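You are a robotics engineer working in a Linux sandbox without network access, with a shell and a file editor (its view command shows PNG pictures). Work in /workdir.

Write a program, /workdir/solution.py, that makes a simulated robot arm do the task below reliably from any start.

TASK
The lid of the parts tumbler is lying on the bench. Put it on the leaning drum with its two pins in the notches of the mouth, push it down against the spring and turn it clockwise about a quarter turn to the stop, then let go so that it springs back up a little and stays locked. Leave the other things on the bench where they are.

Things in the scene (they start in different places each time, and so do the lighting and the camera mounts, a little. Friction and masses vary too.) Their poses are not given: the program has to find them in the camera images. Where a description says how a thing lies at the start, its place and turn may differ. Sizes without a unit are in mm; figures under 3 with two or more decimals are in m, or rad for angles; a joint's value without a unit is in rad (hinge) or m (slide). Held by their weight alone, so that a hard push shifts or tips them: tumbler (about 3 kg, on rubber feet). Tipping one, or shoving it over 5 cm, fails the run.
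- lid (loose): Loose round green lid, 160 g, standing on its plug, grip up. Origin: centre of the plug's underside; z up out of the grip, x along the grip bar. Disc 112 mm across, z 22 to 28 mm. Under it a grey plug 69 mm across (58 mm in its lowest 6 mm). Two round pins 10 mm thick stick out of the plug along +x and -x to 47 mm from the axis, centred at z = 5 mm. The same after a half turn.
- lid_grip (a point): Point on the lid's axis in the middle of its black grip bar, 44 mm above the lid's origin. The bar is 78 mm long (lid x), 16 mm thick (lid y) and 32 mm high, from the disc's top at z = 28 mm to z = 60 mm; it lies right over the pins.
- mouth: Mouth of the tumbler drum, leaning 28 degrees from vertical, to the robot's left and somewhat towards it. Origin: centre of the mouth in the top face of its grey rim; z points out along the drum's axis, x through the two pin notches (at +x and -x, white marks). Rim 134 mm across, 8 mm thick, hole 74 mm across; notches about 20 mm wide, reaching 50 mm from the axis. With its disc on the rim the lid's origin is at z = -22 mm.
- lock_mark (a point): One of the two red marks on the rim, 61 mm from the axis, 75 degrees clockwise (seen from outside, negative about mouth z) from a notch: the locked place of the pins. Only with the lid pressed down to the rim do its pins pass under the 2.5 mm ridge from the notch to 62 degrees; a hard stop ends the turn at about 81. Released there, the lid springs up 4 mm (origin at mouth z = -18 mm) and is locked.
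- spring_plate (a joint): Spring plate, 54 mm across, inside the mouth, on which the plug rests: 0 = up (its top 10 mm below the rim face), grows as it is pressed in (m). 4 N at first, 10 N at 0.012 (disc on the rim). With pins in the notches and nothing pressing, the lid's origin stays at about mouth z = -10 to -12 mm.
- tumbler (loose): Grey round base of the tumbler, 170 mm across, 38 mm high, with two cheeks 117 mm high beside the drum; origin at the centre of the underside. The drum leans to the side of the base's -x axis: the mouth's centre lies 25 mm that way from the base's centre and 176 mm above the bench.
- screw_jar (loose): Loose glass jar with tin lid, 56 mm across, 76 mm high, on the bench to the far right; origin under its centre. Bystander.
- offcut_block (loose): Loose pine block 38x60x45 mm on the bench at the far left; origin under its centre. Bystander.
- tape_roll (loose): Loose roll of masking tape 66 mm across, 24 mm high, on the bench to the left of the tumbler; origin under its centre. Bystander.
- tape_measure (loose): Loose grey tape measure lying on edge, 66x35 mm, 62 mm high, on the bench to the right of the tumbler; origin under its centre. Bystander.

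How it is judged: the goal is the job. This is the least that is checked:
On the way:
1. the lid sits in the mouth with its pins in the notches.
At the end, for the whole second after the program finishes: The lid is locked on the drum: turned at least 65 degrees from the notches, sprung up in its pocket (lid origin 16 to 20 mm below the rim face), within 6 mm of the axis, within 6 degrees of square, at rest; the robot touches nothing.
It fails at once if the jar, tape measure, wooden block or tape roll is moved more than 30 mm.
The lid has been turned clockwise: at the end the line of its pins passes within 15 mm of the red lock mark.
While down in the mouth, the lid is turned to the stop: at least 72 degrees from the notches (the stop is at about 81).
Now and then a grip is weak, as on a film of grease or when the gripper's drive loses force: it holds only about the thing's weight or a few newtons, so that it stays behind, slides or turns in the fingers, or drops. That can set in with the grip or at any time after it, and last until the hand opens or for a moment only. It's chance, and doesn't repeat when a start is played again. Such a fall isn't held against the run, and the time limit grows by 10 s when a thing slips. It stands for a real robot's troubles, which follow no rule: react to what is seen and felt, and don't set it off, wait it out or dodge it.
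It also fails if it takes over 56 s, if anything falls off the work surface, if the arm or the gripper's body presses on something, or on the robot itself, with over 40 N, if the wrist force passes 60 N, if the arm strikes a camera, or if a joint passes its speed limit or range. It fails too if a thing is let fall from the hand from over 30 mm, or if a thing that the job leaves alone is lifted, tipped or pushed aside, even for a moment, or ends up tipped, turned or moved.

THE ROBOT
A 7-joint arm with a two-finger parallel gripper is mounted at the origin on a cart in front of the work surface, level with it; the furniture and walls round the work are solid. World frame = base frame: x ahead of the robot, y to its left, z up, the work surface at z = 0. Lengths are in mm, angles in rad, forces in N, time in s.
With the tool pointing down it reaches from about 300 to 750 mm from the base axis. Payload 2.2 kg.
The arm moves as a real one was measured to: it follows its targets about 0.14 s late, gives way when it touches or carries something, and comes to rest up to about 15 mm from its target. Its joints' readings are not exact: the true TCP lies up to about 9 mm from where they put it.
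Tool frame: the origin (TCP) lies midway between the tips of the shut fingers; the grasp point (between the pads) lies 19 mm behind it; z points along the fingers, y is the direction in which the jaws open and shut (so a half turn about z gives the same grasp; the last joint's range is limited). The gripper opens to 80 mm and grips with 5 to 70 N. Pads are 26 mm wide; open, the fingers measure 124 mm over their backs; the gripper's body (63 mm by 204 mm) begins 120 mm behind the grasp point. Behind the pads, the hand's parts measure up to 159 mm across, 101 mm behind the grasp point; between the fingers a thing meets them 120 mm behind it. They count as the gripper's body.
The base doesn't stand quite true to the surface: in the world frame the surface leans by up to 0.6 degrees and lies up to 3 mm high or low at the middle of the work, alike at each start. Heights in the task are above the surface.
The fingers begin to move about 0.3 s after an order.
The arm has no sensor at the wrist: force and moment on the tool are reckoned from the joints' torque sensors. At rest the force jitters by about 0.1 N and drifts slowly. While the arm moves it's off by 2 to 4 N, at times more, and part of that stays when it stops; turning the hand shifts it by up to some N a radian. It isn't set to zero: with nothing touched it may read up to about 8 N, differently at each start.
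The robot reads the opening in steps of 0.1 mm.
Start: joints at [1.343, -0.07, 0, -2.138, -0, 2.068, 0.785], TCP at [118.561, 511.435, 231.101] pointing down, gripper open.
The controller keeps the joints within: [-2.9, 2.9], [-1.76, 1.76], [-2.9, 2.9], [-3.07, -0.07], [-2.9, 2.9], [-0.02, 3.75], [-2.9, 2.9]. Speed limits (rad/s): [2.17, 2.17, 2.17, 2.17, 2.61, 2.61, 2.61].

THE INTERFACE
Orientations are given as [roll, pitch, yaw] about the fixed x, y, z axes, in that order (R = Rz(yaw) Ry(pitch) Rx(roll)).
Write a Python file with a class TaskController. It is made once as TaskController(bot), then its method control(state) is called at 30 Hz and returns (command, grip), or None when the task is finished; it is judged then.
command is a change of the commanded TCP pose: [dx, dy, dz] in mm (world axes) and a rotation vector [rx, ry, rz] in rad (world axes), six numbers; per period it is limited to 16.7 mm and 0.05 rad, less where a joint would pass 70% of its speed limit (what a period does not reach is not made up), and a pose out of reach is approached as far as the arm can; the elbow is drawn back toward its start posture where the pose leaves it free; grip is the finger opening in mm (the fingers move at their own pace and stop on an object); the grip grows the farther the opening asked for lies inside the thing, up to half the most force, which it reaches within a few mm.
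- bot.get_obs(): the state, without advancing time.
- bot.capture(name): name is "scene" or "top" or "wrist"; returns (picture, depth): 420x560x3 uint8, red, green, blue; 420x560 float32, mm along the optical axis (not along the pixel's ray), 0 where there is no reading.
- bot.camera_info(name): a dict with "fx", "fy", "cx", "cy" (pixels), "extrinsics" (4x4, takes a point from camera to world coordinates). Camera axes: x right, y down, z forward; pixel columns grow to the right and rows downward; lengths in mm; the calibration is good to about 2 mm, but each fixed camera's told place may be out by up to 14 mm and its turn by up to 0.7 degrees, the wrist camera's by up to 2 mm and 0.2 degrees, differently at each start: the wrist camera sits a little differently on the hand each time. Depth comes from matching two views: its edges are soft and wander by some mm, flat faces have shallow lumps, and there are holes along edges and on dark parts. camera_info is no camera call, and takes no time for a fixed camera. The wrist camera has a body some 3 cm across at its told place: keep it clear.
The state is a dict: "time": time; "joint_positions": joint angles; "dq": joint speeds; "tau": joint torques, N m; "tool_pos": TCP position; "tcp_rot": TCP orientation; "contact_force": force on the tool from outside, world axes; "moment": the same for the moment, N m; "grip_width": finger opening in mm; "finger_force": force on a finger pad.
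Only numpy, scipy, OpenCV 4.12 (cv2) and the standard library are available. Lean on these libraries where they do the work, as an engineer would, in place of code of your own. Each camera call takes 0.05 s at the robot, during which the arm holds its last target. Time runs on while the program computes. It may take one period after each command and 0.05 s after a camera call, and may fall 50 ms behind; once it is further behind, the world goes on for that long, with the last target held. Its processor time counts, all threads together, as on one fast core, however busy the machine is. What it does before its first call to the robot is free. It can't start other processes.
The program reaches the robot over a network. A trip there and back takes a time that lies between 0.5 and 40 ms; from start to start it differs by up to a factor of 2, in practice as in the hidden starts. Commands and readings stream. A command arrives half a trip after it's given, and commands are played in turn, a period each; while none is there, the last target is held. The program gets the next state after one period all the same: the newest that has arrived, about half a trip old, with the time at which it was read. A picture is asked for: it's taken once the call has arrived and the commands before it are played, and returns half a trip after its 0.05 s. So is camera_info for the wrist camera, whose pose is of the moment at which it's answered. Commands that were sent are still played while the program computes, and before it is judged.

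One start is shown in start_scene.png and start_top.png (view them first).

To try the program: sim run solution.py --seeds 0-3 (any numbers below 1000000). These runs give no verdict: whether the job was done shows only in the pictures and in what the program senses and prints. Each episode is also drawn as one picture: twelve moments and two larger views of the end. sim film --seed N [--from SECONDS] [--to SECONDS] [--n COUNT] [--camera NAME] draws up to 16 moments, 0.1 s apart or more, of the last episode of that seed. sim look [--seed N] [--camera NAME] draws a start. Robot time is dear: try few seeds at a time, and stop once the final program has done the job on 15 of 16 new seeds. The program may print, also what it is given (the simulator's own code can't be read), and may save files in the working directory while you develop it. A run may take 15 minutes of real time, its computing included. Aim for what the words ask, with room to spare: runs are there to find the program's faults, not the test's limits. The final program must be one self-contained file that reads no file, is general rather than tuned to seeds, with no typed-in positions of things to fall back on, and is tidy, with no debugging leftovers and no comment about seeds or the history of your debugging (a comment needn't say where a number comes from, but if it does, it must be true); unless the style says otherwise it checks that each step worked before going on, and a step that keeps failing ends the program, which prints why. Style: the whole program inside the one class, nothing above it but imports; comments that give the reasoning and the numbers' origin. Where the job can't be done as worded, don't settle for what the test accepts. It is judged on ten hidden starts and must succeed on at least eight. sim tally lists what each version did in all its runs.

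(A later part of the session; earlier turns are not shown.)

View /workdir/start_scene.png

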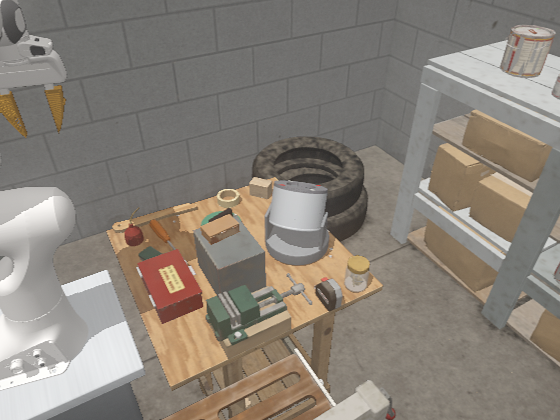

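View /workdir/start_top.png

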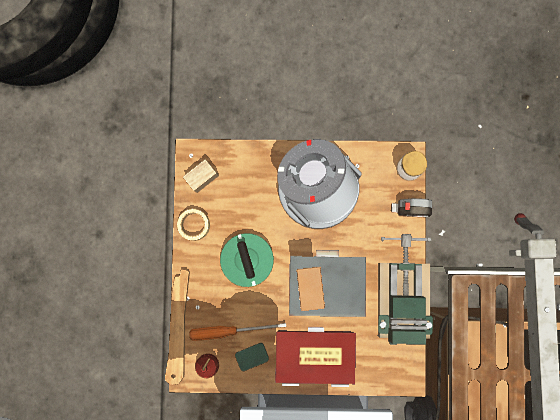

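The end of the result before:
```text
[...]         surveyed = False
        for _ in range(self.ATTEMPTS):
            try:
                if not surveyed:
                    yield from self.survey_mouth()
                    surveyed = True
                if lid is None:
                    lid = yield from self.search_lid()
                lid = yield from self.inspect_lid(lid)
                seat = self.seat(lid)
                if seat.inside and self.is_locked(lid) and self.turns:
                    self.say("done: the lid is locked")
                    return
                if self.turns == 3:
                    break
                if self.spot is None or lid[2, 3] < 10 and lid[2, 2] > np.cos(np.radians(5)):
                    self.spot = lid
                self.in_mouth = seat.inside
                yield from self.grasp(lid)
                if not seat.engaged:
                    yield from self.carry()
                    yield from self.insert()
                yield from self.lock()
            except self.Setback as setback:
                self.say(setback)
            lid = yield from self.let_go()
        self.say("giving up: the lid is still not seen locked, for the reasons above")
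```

```bash
cd /workdir; python3 - <<'E'
s=open('solution.py').read()
def rep(a,b):
    global s
    assert s.count(a)==1,a
    s=s.replace(a,b)
rep('''        """Whether the fingers' opening fits the bar; the soft pads give by about 2 mm."""
        return abs(self.state["grip_width"] - (self.BAR_THICKNESS - 1)) < 4
''','''        """Whether the bar is between the fingers, if only askew or by its rounded top."""
        return abs(self.state["grip_width"] - self.BAR_THICKNESS) < 10
''')
rep('''            if self.moment @ axis - start > 1.2''','''            if self.state["grip_width"] > self.BAR_THICKNESS + 3:
                raise self.Setback("the bar twists the fingers open")
            if self.moment @ axis - start > 1.2''')
rep('''        self.mouth = None
''','''        self.home = None                # the start pose, out of the top camera's way
        self.mount = None               # the wrist camera's pose on the tool
        self.mouth = None
''')
rep('''        self.in_mouth = False
        self.turns''','''        self.in_mouth = False           # whether the held lid's pins are below the rim's face
        self.turns''')
rep("of the joint readings cancel.","of the joint readings mostly cancel.")
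rep("the other red things on the bench are lower","most other red things on the bench are lower")
rep('''    def insert(self):
''','''    def insert(self):
        """Gets the pins into the notches; before the last try the mouth is measured anew."""
''')
rep('''    def run(self):
''','''    def run(self):
        """Each round looks at the lid and takes the job on from there, until it is seen locked."""
''')
rep("if self.spot is None or lid[2, 3] < 10 and lid[2, 2] > np.cos(np.radians(5)):","if self.spot is None or (lid[2, 3] < 10 and lid[2, 2] > np.cos(np.radians(5))):")
open('solution.py','w').write(s)
E
awk 'length>100' solution.py; sim run solution.py --seeds 100-107
```

```text
seed 100: ran (26.71 s, 0.06 s of it while the program computed)
  peaks (forces smoothed over 0.04 s; joint_speed as a share of its limit): {'wrist_N': 18.05, 'joint_speed': 0.63}
  printed:
    [ 22.5 s] the hand has turned 84.2 degrees
    [ 25.3 s] lid at -18.0 mm, 0.3 mm off the axis, tilted 0.0 and turned 79.3 degrees
    [ 25.3 s] done: the lid is locked
seed 101: ran (24.97 s, 0.11 s of it while the program computed)
  peaks (forces smoothed over 0.04 s; joint_speed as a share of its limit): {'wrist_N': 17.96, 'joint_speed': 0.52}
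  printed:
    [ 20.5 s] the hand has turned 81.4 degrees
    [ 23.6 s] lid at -18.0 mm, 0.7 mm off the axis, tilted 0.1 and turned 79.3 degrees
    [ 23.6 s] done: the lid is locked
seed 102: ran (26.64 s, 0.07 s of it while the program computed)
  peaks (forces smoothed over 0.04 s; joint_speed as a share of its limit): {'wrist_N': 17.78, 'joint_speed': 0.44}
  printed:
    [ 22.3 s] the hand has turned 81.9 degrees
    [ 25.2 s] lid at -18.1 mm, 1.2 mm off the axis, tilted 0.0 and turned 79.5 degrees
    [ 25.2 s] done: the lid is locked
seed 103: ran (26.53 s, 0.07 s of it while the program computed)
  peaks (forces smoothed over 0.04 s; joint_speed as a share of its limit): {'wrist_N': 17.3, 'joint_speed': 0.43}
  printed:
    [ 21.9 s] the hand has turned 81.9 degrees
    [ 25.1 s] lid at -18.1 mm, 1.7 mm off the axis, tilted 0.0 and turned 79.4 degrees
    [ 25.1 s] done: the lid is locked
seed 104: ran (26.37 s, 0.11 s of it while the program computed)
  peaks (forces smoothed over 0.04 s; joint_speed as a share of its limit): {'wrist_N': 19.6, 'joint_speed': 0.63}
  printed:
    [ 21.9 s] the hand has turned 80.4 degrees
    [ 25.0 s] lid at -18.0 mm, 0.6 mm off the axis, tilted 0.1 and turned 79.6 degrees
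    [ 25.0 s] done: the lid is locked
seed 105: ran (26.37 s, 0.06 s of it while the program computed)
  peaks (forces smoothed over 0.04 s; joint_speed as a share of its limit): {'wrist_N': 19.85, 'joint_speed': 0.46}
  printed:
    [ 22.1 s] the hand has turned 81.5 degrees
    [ 25.0 s] lid at -18.1 mm, 1.2 mm off the axis, tilted 0.0 and turned 79.5 degrees
    [ 25.0 s] done: the lid is locked
seed 106: ran (38.48 s, 0.06 s of it while the program computed)
  peaks (forces smoothed over 0.04 s; joint_speed as a share of its limit): {'wrist_N': 2.12, 'joint_speed': 0.37}
  printed:
    [  9.7 s] the lid is not seen in the hand
    [ 14.9 s] the lid is not seen in the hand
    [ 20.2 s] the lid is not seen in the hand
    [ 25.3 s] the lid is not seen in the hand
    [ 30.4 s] the lid is not seen in the hand
    [ 35.5 s] the lid is not seen in the hand
    [ 37.2 s] giving up: the lid is still not seen locked, for the reasons above
seed 107: ran (25.12 s, 0.06 s of it while the program computed)
  peaks (forces smoothed over 0.04 s; joint_speed as a share of its limit): {'wrist_N': 17.42, 'joint_speed': 0.45}
  printed:
    [ 20.5 s] the hand has turned 81.9 degrees
    [ 23.7 s] lid at -18.0 mm, 1.4 mm off the axis, tilted 0.0 and turned 79.3 degrees
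    [ 23.7 s] done: the lid is locked
seed 100 drawn, picture: /workdir/pics/film_45_100.png
seed 101 drawn, picture: /workdir/pics/film_45_101.png
seed 102 drawn, picture: /workdir/pics/film_45_102.png
seed 103 drawn, picture: /workdir/pics/film_45_103.png
seed 104 drawn, picture: /workdir/pics/film_45_104.png
seed 105 drawn, picture: /workdir/pics/film_45_105.png
seed 106 drawn, picture: /workdir/pics/film_45_106.png
seed 107 drawn, picture: /workdir/pics/film_45_107.png
8 run
```

```bash
cd /workdir; (cat solution.py; echo "FAULT=None"; cat devtail.py; echo "TaskController.ATTEMPTS=1") > dev.py; sim run dev.py --seeds 106 | grep -v drawn
sed 's/            if share < 0.4 or/            print("   share %.2f flat %.2f"%(share,flat),face.sum(),normal,centre)\n&/; s/^        return axes\[:, 2\] if/        print("bar",variances**.5)\n&/' solution.py > s2.py; python3 t2.py $(ls data/r_* | tail -1) 2
```

View /workdir/a.png

```text
seed 106: ran (12.61 s)
  peaks (forces smoothed over 0.04 s; joint_speed as a share of its limit): {'wrist_N': 1.56, 'joint_speed': 0.37}
  printed:
    [  9.6 s] the lid is not seen in the hand
    [ 11.3 s] giving up: the lid is still not seen locked, for the reasons above
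    data/r_1799216925573840.pkl
1 run
   share 0.67 flat 0.90 10178 [-0.    0.01  1.  ] [420.67 158.96  30.7 ]
bar [ 0.    4.76 23.19]
   share 0.17 flat 0.98 3581 [-0.    0.01  1.  ] [297.46 146.26  18.35]
wrist 7.3167 False
[[73, 117, 93], [63, 100, 78], [37, 42, 36], [40, 44, 39], [41, 45, 40]]
   share 0.56 flat 0.91 9975 [-0.    0.01  1.  ] [419.53 158.91  30.6 ]
bar [  nan  4.47 14.12]
   share 0.14 flat 0.99 6154 [-0.01  0.01  1.  ] [275.1  109.4   18.68]
wrist 9.625 True
[[41, 45, 39], [42, 45, 38], [41, 45, 39], [39, 42, 37], [39, 41, 37]]
   share 0.58 flat 0.91 9972 [-0.01  0.01  1.  ] [419.55 158.96  30.62]
bar [  nan  4.43 14.01]
   share 0.14 flat 0.99 6157 [-0.    0.01  1.  ] [275.13 109.45  18.65]
wrist 9.625 True
[[41, 44, 38], [41, 44, 38], [39, 42, 37], [40, 43, 38], [39, 42, 37]]
   share 0.58 flat 0.90 9984 [-0.    0.01  1.  ] [419.57 158.94  30.61]
bar [  nan  4.45 13.95]
   share 0.17 flat 0.99 6152 [-0.    0.01  1.  ] [274.46 109.13  18.63]
wrist 9.625 True
[[42, 44, 39], [43, 45, 39], [39, 43, 38], [40, 43, 38], [39, 42, 37]]
/workdir/s2.py:353: RuntimeWarning: invalid value encountered in sqrt
  print("bar",variances**.5)
```

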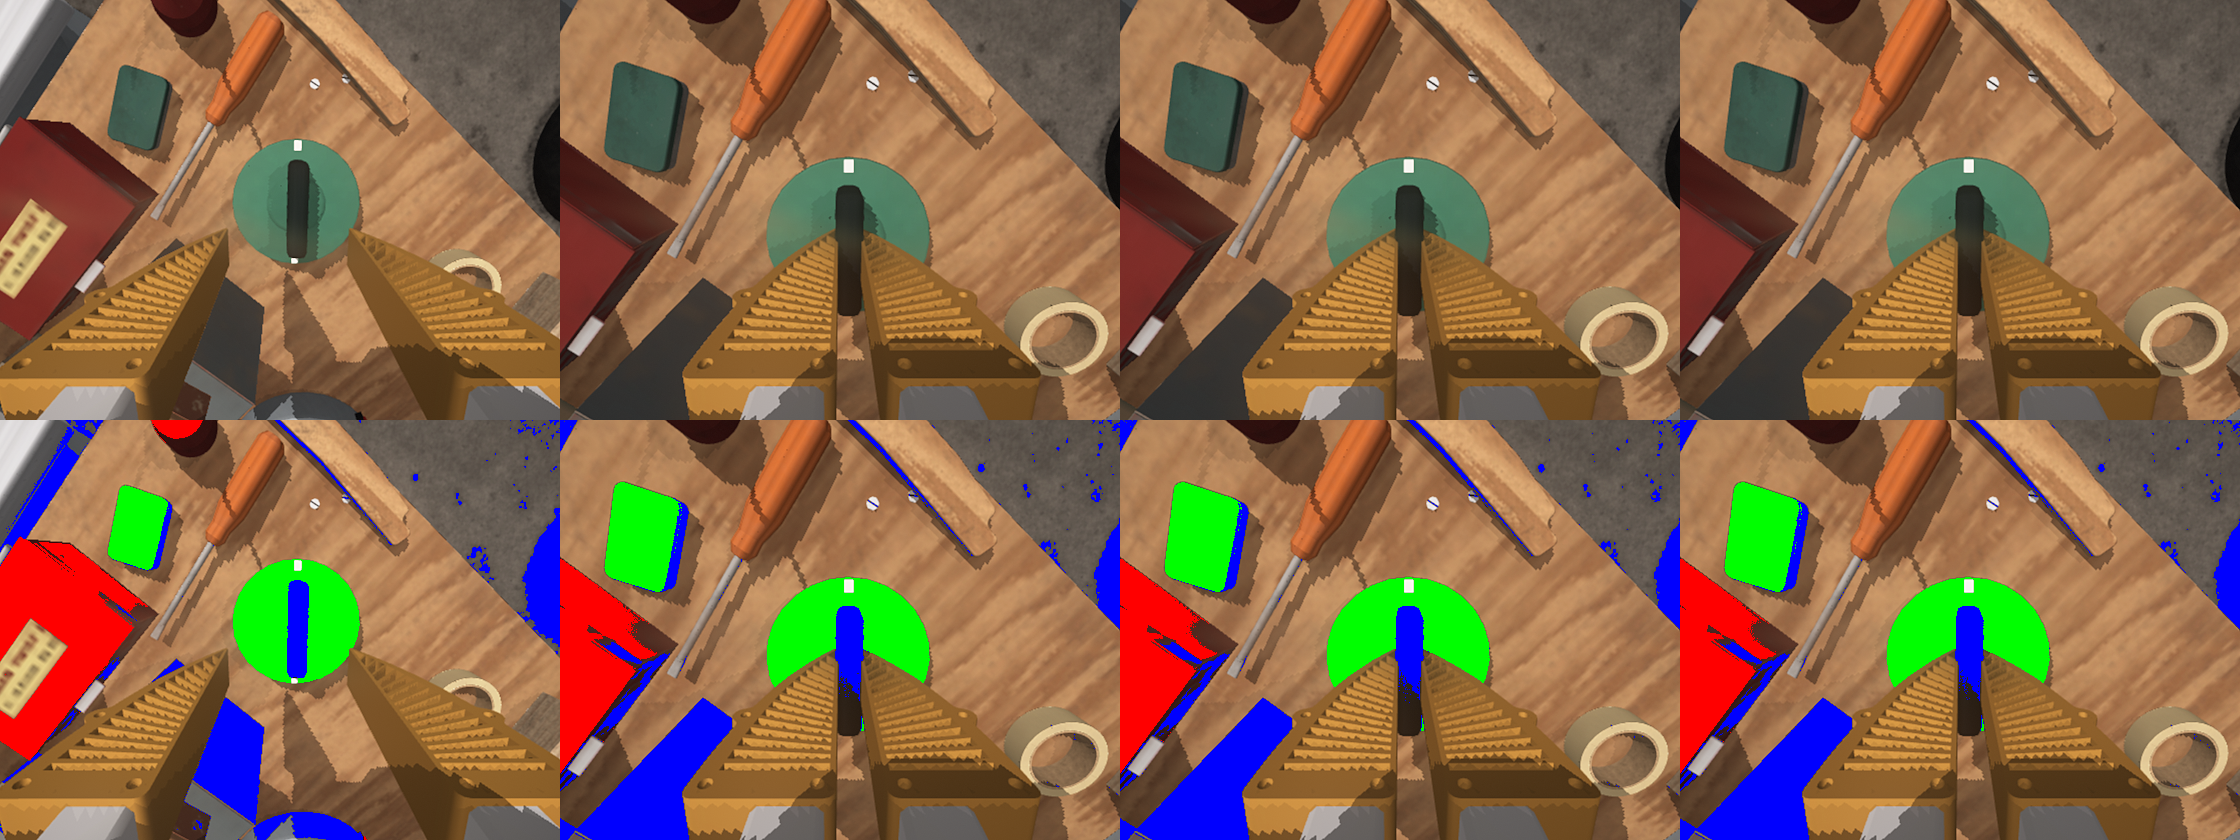

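```bash
cd /workdir; cp solution.py old.py; python3 - <<'E'
s=open('solution.py').read()
def rep(a,b):
    global s
    assert s.count(a)==1,a
    s=s.replace(a,b)
rep('''        # Colours are told by their ratios, which shadows change little.
        is_green = (0.9 * green > (red + blue) / 2 + 4) & (green > np.maximum(red, blue))
''','''        # Colours are told by their ratios, which shadows change little. The limits are wide,
        # as smudges on the lens mix neighbouring colours; wood has too little blue to pass as red.
''')
rep('''            red=(red > 2 * green) & (red > 2 * blue) & (green < 1.5 * blue) & (red > 60),
            green=is_green, grey=~is_green & (red < 1.6 * blue + 5), brightness=green)''',
'''            red=(red > 1.4 * green + 5) & (red - green > 3 * np.abs(green - blue)),
            green=(0.9 * green > (red + blue) / 2 + 4) & (green > np.maximum(red, blue)),
            brightness=green)''')
rep('''        _, labels = cv2.connectedComponents(view.red.astype(np.uint8))
''','')
rep('''        high = view.red & view.valid & (view.points[..., 2] > 110)
        marks = []
        for label in np.unique(labels[high]):
            pixels = np.nonzero(labels == label)
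            known = view.valid[pixels]
            area = len(known) * np.median(view.pixel[pixels][known]) ** 2
''','''        red = view.red & (~view.valid | (view.points[..., 2] > 110))
        _, labels, stats, _ = cv2.connectedComponentsWithStats(red.astype(np.uint8))
        marks = []
        for label in np.unique(labels[red & view.valid]):
            if stats[label, cv2.CC_STAT_AREA] < 6:
                continue
            pixels = np.nonzero(labels == label)
            known = view.valid[pixels]
            area = len(known) * np.median(view.pixel[pixels][known]) ** 2
''')
rep('''    def find_lid(self, view):
        """The lid's pose from its green disc and black bar, or None if it isn't seen grip up."""
''','''    def find_lid(self, view, along=None):
        """The lid's pose from its green disc, or None if it isn't seen grip up.

        The bar is looked for unless its direction is given.
        """
''')
rep('''            along = self.find_bar(view, face, centre, normal)
            if along is not None:
                best = self.frame(centre - self.DISC_TOP * normal, along, normal)''','''            bar = self.find_bar(view, face, centre, normal) if along is None else along
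            if bar is not None:
                best = self.frame(centre - self.DISC_TOP * normal, bar, normal)''')
a=s.index("        black = view.grey &");b=s.index("        middle = centre + 16")
s=s[:a]+'''        dark = view.brightness < 0.55 * np.percentile(view.brightness[face], 80)
        # Dark parts often lack depth, but where there is some it overrules colour: the bar's
        # top is 32 mm over the disc, a shadow lies on the disc and a finger is higher.
        height = view.points @ normal - centre @ normal
        black = (dark & ~view.green) | (view.valid & (height > 24))
        black &= ~(view.valid & ((height < 4) | (height > 42)))
'''+s[b:]
rep('''            lid = self.find_lid(view)
            if lid is not None:
                break
''','''            to_tool = self.mount @ np.linalg.inv(view.eye)
            # The flat pads line the bar up with the tool's x axis.
            lid = self.find_lid(view, along=to_tool[0, :3])
            if lid is not None:
                break
''')
rep("        lid = self.mount @ np.linalg.inv(view.eye) @ lid\n","        lid = to_tool @ lid\n")
rep('''        # The flat pads line the bar up with the tool's x axis.
        before, self.hold = self.hold, np.linalg.inv(self.frame(lid[:3, 3], (1, 0, 0), lid[:3, 2]))''','''        before, self.hold = self.hold, np.linalg.inv(lid)''')
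open('solution.py','w').write(s)
E
cat > t4.py <<'E'
import pickle,glob,numpy as np,cv2,old,solution,collections
from multiprocessing import Pool
cv2.setNumThreads(1)
class B:
    def capture(s,n):return s.im,s.c[2]
    def camera_info(s,n):return s.c[3]
def haze(im,a):return ((1-a)*im+a*cv2.GaussianBlur(im,(0,0),25))
V={'plain':lambda i:i,'haze.3':lambda i:haze(i,.3),'haze.4':lambda i:haze(i,.4),'warm':lambda i:haze(i,.15)*[1.08,1,.88],'cool':lambda i:haze(i,.15)*[.92,1,1.1],'dark':lambda i:haze(i,.15)*.65,'bright':lambda i:i*1.3}
def job(f):
  b=B();o=old.TaskController(b);t=solution.TaskController(b);R=[]
  caps=pickle.load(open(f,'rb'))[1]
  for k in sorted({0,1,2,3,5,len(caps)-1}):
    if k>=len(caps):continue
    c=b.c=caps[k];b.im=c[1];held=c[4]['grip_width']<30
    v=o.look(c[0]);m0=o.find_mouth(v) if not held else None;l0=o.find_lid(v)
    if c[0]=='wrist' and k==1:l0=None
    for n,g in V.items():
        b.im=np.clip(g(c[1].astype('f4')),0,255).astype('u1');v=t.look(c[0])
        if m0 is not None:
            if k>2 and l0 is not None: t.mouth=m0@t.pose((.01,0,0));mm=t.mouth;v2=t.look(c[0]);t.follow_mouth(v2);m=None if t.mouth is mm else t.mouth
            else:m=t.find_mouth(v)
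            R.append(((n,c[0]+('M' if k<2 else 'Mend')),None if m is None else (np.linalg.norm(m[:3,3]-m0[:3,3]),np.degrees(np.arccos(min(1,abs(m[:3,0]@m0[:3,0])))))))
        if l0 is not None or held:
            l=t.find_lid(v,along=(l0[:3,0] if l0 is not None else -v.eye[:3,1]) if held else None)
            R.append(((n,c[0]+('H' if held else 'L')),None if l is None else (0,0) if l0 is None else (np.linalg.norm(l[:3,3]-l0[:3,3]),np.degrees(np.arccos(min(1,abs(l[:3,0]@l0[:3,0])))))))
  return R
S=collections.defaultdict(list)
for R in Pool(4).map(job,sorted(glob.glob('data/r_*.pkl'))[3:]):
    for k,v in R:S[k].append(v)
for n in V:
    print(n.ljust(7),*['%s miss %d/%d err %.1f %.1f |'%(k[1],sum(x is None for x in v),len(v),*np.max([x for x in v if x],0)) for k,v in S.items() if k[0]==n])
E
OMP_NUM_THREADS=1 OPENBLAS_NUM_THREADS=1 python3 t4.py
```

```text
plain   topM miss 0/28 err 1.5 1.0 | topL miss 0/30 err 0.0 0.9 | wristM miss 0/28 err 0.7 0.4 | wristL miss 0/58 err 0.0 0.2 | wristH miss 0/46 err 0.0 0.0 | wristMend miss 0/27 err 0.3 0.2 | topMend miss 0/3 err 1.2 0.8 |
haze.3  topM miss 0/28 err 1.3 0.9 | topL miss 0/30 err 0.3 1.3 | wristM miss 0/28 err 0.2 0.1 | wristL miss 0/58 err 2.1 1.2 | wristH miss 0/46 err 0.6 0.2 | wristMend miss 0/27 err 0.3 0.2 | topMend miss 0/3 err 1.2 0.7 |
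haze.4  topM miss 0/28 err 1.3 0.9 | topL miss 1/30 err 0.2 2.9 | wristM miss 0/28 err 0.2 0.1 | wristL miss 1/58 err 2.1 3.5 | wristH miss 0/46 err 0.6 0.1 | wristMend miss 0/27 err 0.2 0.2 | topMend miss 0/3 err 1.1 0.8 |
warm    topM miss 0/28 err 1.3 1.0 | topL miss 0/30 err 0.2 1.1 | wristM miss 0/28 err 0.2 0.2 | wristL miss 0/58 err 2.4 0.4 | wristH miss 0/46 err 0.7 0.2 | wristMend miss 0/27 err 0.3 0.2 | topMend miss 0/3 err 1.2 0.8 |
cool    topM miss 0/28 err 1.3 0.9 | topL miss 0/30 err 0.2 1.0 | wristM miss 0/28 err 0.6 0.3 | wristL miss 0/58 err 1.8 0.3 | wristH miss 0/46 err 0.3 0.2 | wristMend miss 0/27 err 0.2 0.2 | topMend miss 0/3 err 1.1 0.8 |
dark    topM miss 0/28 err 1.5 1.0 | topL miss 0/30 err 0.2 1.0 | wristM miss 0/28 err 0.7 0.4 | wristL miss 0/58 err 3.8 0.6 | wristH miss 0/46 err 0.7 0.2 | wristMend miss 0/27 err 0.3 0.2 | topMend miss 0/3 err 1.2 0.7 |
bright  topM miss 0/28 err 1.5 1.0 | topL miss 0/30 err 0.4 0.8 | wristM miss 0/28 err 0.7 0.4 | wristL miss 0/58 err 1.6 0.2 | wristH miss 0/46 err 0.3 0.2 | wristMend miss 0/27 err 0.3 0.2 | topMend miss 0/3 err 1.2 0.8 |
```

```bash
cd /workdir; awk 'length>100' solution.py; sim run solution.py --seeds 106 | grep -v drawn; sim run solution.py --seeds 200-207
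```

```text
seed 106: ran (26.07 s, 0.06 s of it while the program computed)
  peaks (forces smoothed over 0.04 s; joint_speed as a share of its limit): {'wrist_N': 19.97, 'joint_speed': 0.5}
  printed:
    [ 21.6 s] the hand has turned 81.4 degrees
    [ 24.7 s] lid at -18.1 mm, 0.5 mm off the axis, tilted 0.1 and turned 79.4 degrees
    [ 24.7 s] done: the lid is locked
1 run
seed 200: ran (26.0 s, 0.08 s of it while the program computed)
  peaks (forces smoothed over 0.04 s; joint_speed as a share of its limit): {'wrist_N': 19.65, 'joint_speed': 0.57}
  printed:
    [ 21.7 s] the hand has turned 81.9 degrees
    [ 24.6 s] lid at -18.0 mm, 0.2 mm off the axis, tilted 0.2 and turned 79.4 degrees
    [ 24.6 s] done: the lid is locked
seed 201: ran (25.48 s, 0.07 s of it while the program computed)
  peaks (forces smoothed over 0.04 s; joint_speed as a share of its limit): {'wrist_N': 17.74, 'joint_speed': 0.51}
  printed:
    [ 21.0 s] the hand has turned 81.7 degrees
    [ 24.1 s] lid at -18.0 mm, 1.4 mm off the axis, tilted 0.0 and turned 79.4 degrees
    [ 24.1 s] done: the lid is locked
seed 202: ran (25.31 s, 0.09 s of it while the program computed)
  peaks (forces smoothed over 0.04 s; joint_speed as a share of its limit): {'wrist_N': 19.72, 'joint_speed': 0.46}
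  printed:
    [ 20.8 s] the hand has turned 81.8 degrees
    [ 23.9 s] lid at -18.0 mm, 1.6 mm off the axis, tilted 0.1 and turned 79.3 degrees
    [ 23.9 s] done: the lid is locked
seed 203: ran (26.6 s, 0.14 s of it while the program computed)
  peaks (forces smoothed over 0.04 s; joint_speed as a share of its limit): {'wrist_N': 18.34, 'joint_speed': 0.54}
  printed:
    [ 22.2 s] the hand has turned 81.5 degrees
    [ 25.1 s] lid at -18.0 mm, 0.8 mm off the axis, tilted 0.0 and turned 79.6 degrees
    [ 25.1 s] done: the lid is locked
seed 204: ran (25.32 s, 0.12 s of it while the program computed)
  peaks (forces smoothed over 0.04 s; joint_speed as a share of its limit): {'wrist_N': 18.46, 'joint_speed': 0.54}
  printed:
    [ 21.1 s] the hand has turned 81.4 degrees
    [ 23.9 s] lid at -18.0 mm, 0.7 mm off the axis, tilted 0.1 and turned 79.6 degrees
    [ 23.9 s] done: the lid is locked
seed 205: ran (25.37 s, 0.06 s of it while the program computed)
  peaks (forces smoothed over 0.04 s; joint_speed as a share of its limit): {'wrist_N': 17.06, 'joint_speed': 0.56}
  printed:
    [ 21.2 s] the hand has turned 80.7 degrees
    [ 24.0 s] lid at -18.0 mm, 0.3 mm off the axis, tilted 0.1 and turned 79.6 degrees
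    [ 24.0 s] done: the lid is locked
seed 206: ran (26.26 s)
  peaks (forces smoothed over 0.04 s; joint_speed as a share of its limit): {'wrist_N': 19.38, 'joint_speed': 0.49}
  printed:
    [ 21.9 s] the hand has turned 83.2 degrees
    [ 24.9 s] lid at -18.0 mm, 1.2 mm off the axis, tilted 0.1 and turned 78.3 degrees
    [ 24.9 s] done: the lid is locked
seed 207: ran (24.14 s, 0.15 s of it while the program computed)
  peaks (forces smoothed over 0.04 s; joint_speed as a share of its limit): {'wrist_N': 17.62, 'joint_speed': 0.5}
  printed:
    [ 19.6 s] the hand has turned 80.6 degrees
    [ 22.8 s] lid at -18.0 mm, 0.3 mm off the axis, tilted 0.1 and turned 79.6 degrees
    [ 22.8 s] done: the lid is locked
seed 200 drawn, picture: /workdir/pics/film_55_200.png
seed 201 drawn, picture: /workdir/pics/film_55_201.png
seed 202 drawn, picture: /workdir/pics/film_55_202.png
seed 203 drawn, picture: /workdir/pics/film_55_203.png
seed 204 drawn, picture: /workdir/pics/film_55_204.png
seed 205 drawn, picture: /workdir/pics/film_55_205.png
seed 206 drawn, picture: /workdir/pics/film_55_206.png
seed 207 drawn, picture: /workdir/pics/film_55_207.png
8 run
```

```bash
cd /workdir; sim run solution.py --seeds 208-215 | grep -v drawn; sim tally | tail -8; python3 -c "
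import cv2,glob,numpy as np
ims=[cv2.resize(cv2.imread(sorted(glob.glob('pics/film_*_%d.png'%s))[-1])[675:],None,fx=.45,fy=.45,interpolation=cv2.INTER_AREA) for s in range(200,216)]
cv2.imwrite('a.png',np.vstack([np.hstack(ims[k:k+4]) for k in range(0,16,4)]))"
```

View /workdir/a.png

```text
seed 208: ran (61.23 s, 0.06 s of it while the program computed)
  peaks (forces smoothed over 0.04 s; joint_speed as a share of its limit): {'wrist_N': 34.73, 'joint_speed': 0.53}
  printed:
    [ 21.1 s] the hand has turned 80.9 degrees
    [ 27.4 s] the grip gave way, to 1.9 mm
    [ 33.2 s] the lid is caught on something
    [ 34.5 s] setting the lid down: the hand met 33 N
    [ 41.1 s] the lid is caught on something
    [ 42.4 s] setting the lid down: the hand met 33 N
    [ 49.1 s] the lid is caught on something
    [ 50.4 s] setting the lid down: the hand met 33 N
    [ 56.8 s] the lid is caught on something
    [ 58.0 s] setting the lid down: the hand met 32 N
    [ 59.9 s] giving up: the lid is still not seen locked, for the reasons above
seed 209: ran (26.03 s, 0.07 s of it while the program computed)
  peaks (forces smoothed over 0.04 s; joint_speed as a share of its limit): {'wrist_N': 17.18, 'joint_speed': 0.53}
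  printed:
    [ 21.7 s] the hand has turned 81.7 degrees
    [ 24.6 s] lid at -17.9 mm, 0.3 mm off the axis, tilted 0.1 and turned 79.5 degrees
    [ 24.6 s] done: the lid is locked
seed 210: ran (25.92 s, 0.11 s of it while the program computed)
  peaks (forces smoothed over 0.04 s; joint_speed as a share of its limit): {'wrist_N': 20.06, 'joint_speed': 0.51}
  printed:
    [ 21.5 s] the hand has turned 81.8 degrees
    [ 24.5 s] lid at -18.1 mm, 2.2 mm off the axis, tilted 0.0 and turned 79.5 degrees
    [ 24.5 s] done: the lid is locked
seed 211: ran (31.14 s, 0.12 s of it while the program computed)
  peaks (forces smoothed over 0.04 s; joint_speed as a share of its limit): {'wrist_N': 18.06, 'joint_speed': 0.45}
  printed:
    [  9.3 s] the grip has only 4 N
    [ 26.6 s] the hand has turned 83.0 degrees
    [ 29.7 s] lid at -18.0 mm, 0.4 mm off the axis, tilted 0.1 and turned 79.5 degrees
    [ 29.7 s] done: the lid is locked
seed 212: ran (42.43 s)
  peaks (forces smoothed over 0.04 s; joint_speed as a share of its limit): {'wrist_N': 18.3, 'joint_speed': 0.45}
  printed:
    [  9.3 s] the grip has only 4 N
    [ 30.3 s] the lid sticks at 82 degrees
    [ 33.4 s] lid at -18.0 mm, 1.7 mm off the axis, tilted 0.1 and turned 79.5 degrees
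    [ 38.1 s] the hand has turned 79.6 degrees
    [ 41.0 s] lid at -17.9 mm, 2.0 mm off the axis, tilted 0.1 and turned 78.8 degrees
    [ 41.0 s] done: the lid is locked
seed 213: ran (25.18 s, 0.07 s of it while the program computed)
  peaks (forces smoothed over 0.04 s; joint_speed as a share of its limit): {'wrist_N': 17.52, 'joint_speed': 0.5}
  printed:
    [ 20.9 s] the hand has turned 81.3 degrees
    [ 23.8 s] lid at -18.0 mm, 0.4 mm off the axis, tilted 0.1 and turned 79.3 degrees
    [ 23.8 s] done: the lid is locked
seed 214: ran (24.15 s, 0.11 s of it while the program computed)
  peaks (forces smoothed over 0.04 s; joint_speed as a share of its limit): {'wrist_N': 17.45, 'joint_speed': 0.51}
  printed:
    [ 19.3 s] the hand has turned 81.7 degrees
    [ 22.7 s] lid at -17.9 mm, 2.1 mm off the axis, tilted 0.0 and turned 79.7 degrees
    [ 22.7 s] done: the lid is locked
seed 215: ran (25.63 s, 0.12 s of it while the program computed)
  peaks (forces smoothed over 0.04 s; joint_speed as a share of its limit): {'wrist_N': 20.05, 'joint_speed': 0.42}
  printed:
    [ 20.9 s] the hand has turned 82.0 degrees
    [ 24.2 s] lid at -18.0 mm, 0.3 mm off the axis, tilted 0.1 and turned 79.5 degrees
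    [ 24.2 s] done: the lid is locked
8 run
version 14, dev.py: 2 runs, on seeds 12-13; peak wrist force 17 N, highest fall 703 mm, largest shift of a thing to be left alone 3 mm
version 15, dev.py: 1 runs, on seeds 11; peak wrist force 18 N, highest fall 53 mm, largest shift of a thing to be left alone 0 mm
version 16, dev.py: 3 runs, on seeds 14-16; peak wrist force 18 N, highest fall 0 mm, largest shift of a thing to be left alone 0 mm
version 17, dev.py: 1 runs, on seeds 11; peak wrist force 18 N, highest fall 0 mm, largest shift of a thing to be left alone 0 mm
version 18, dev.py: 1 runs, on seeds 16; peak wrist force 19 N, highest fall 0 mm, largest shift of a thing to be left alone 0 mm
version 19, solution.py: 8 runs, on seeds 100-107; peak wrist force 20 N, highest fall 0 mm, largest shift of a thing to be left alone 0 mm
version 20, dev.py: 1 runs, on seeds 106; peak wrist force 2 N, highest fall 0 mm, largest shift of a thing to be left alone 0 mm
version 21, solution.py as it stands: 17 runs, on seeds 106,200-215; peak wrist force 35 N, highest fall 2 mm, largest shift of a thing to be left alone 74 mm
```

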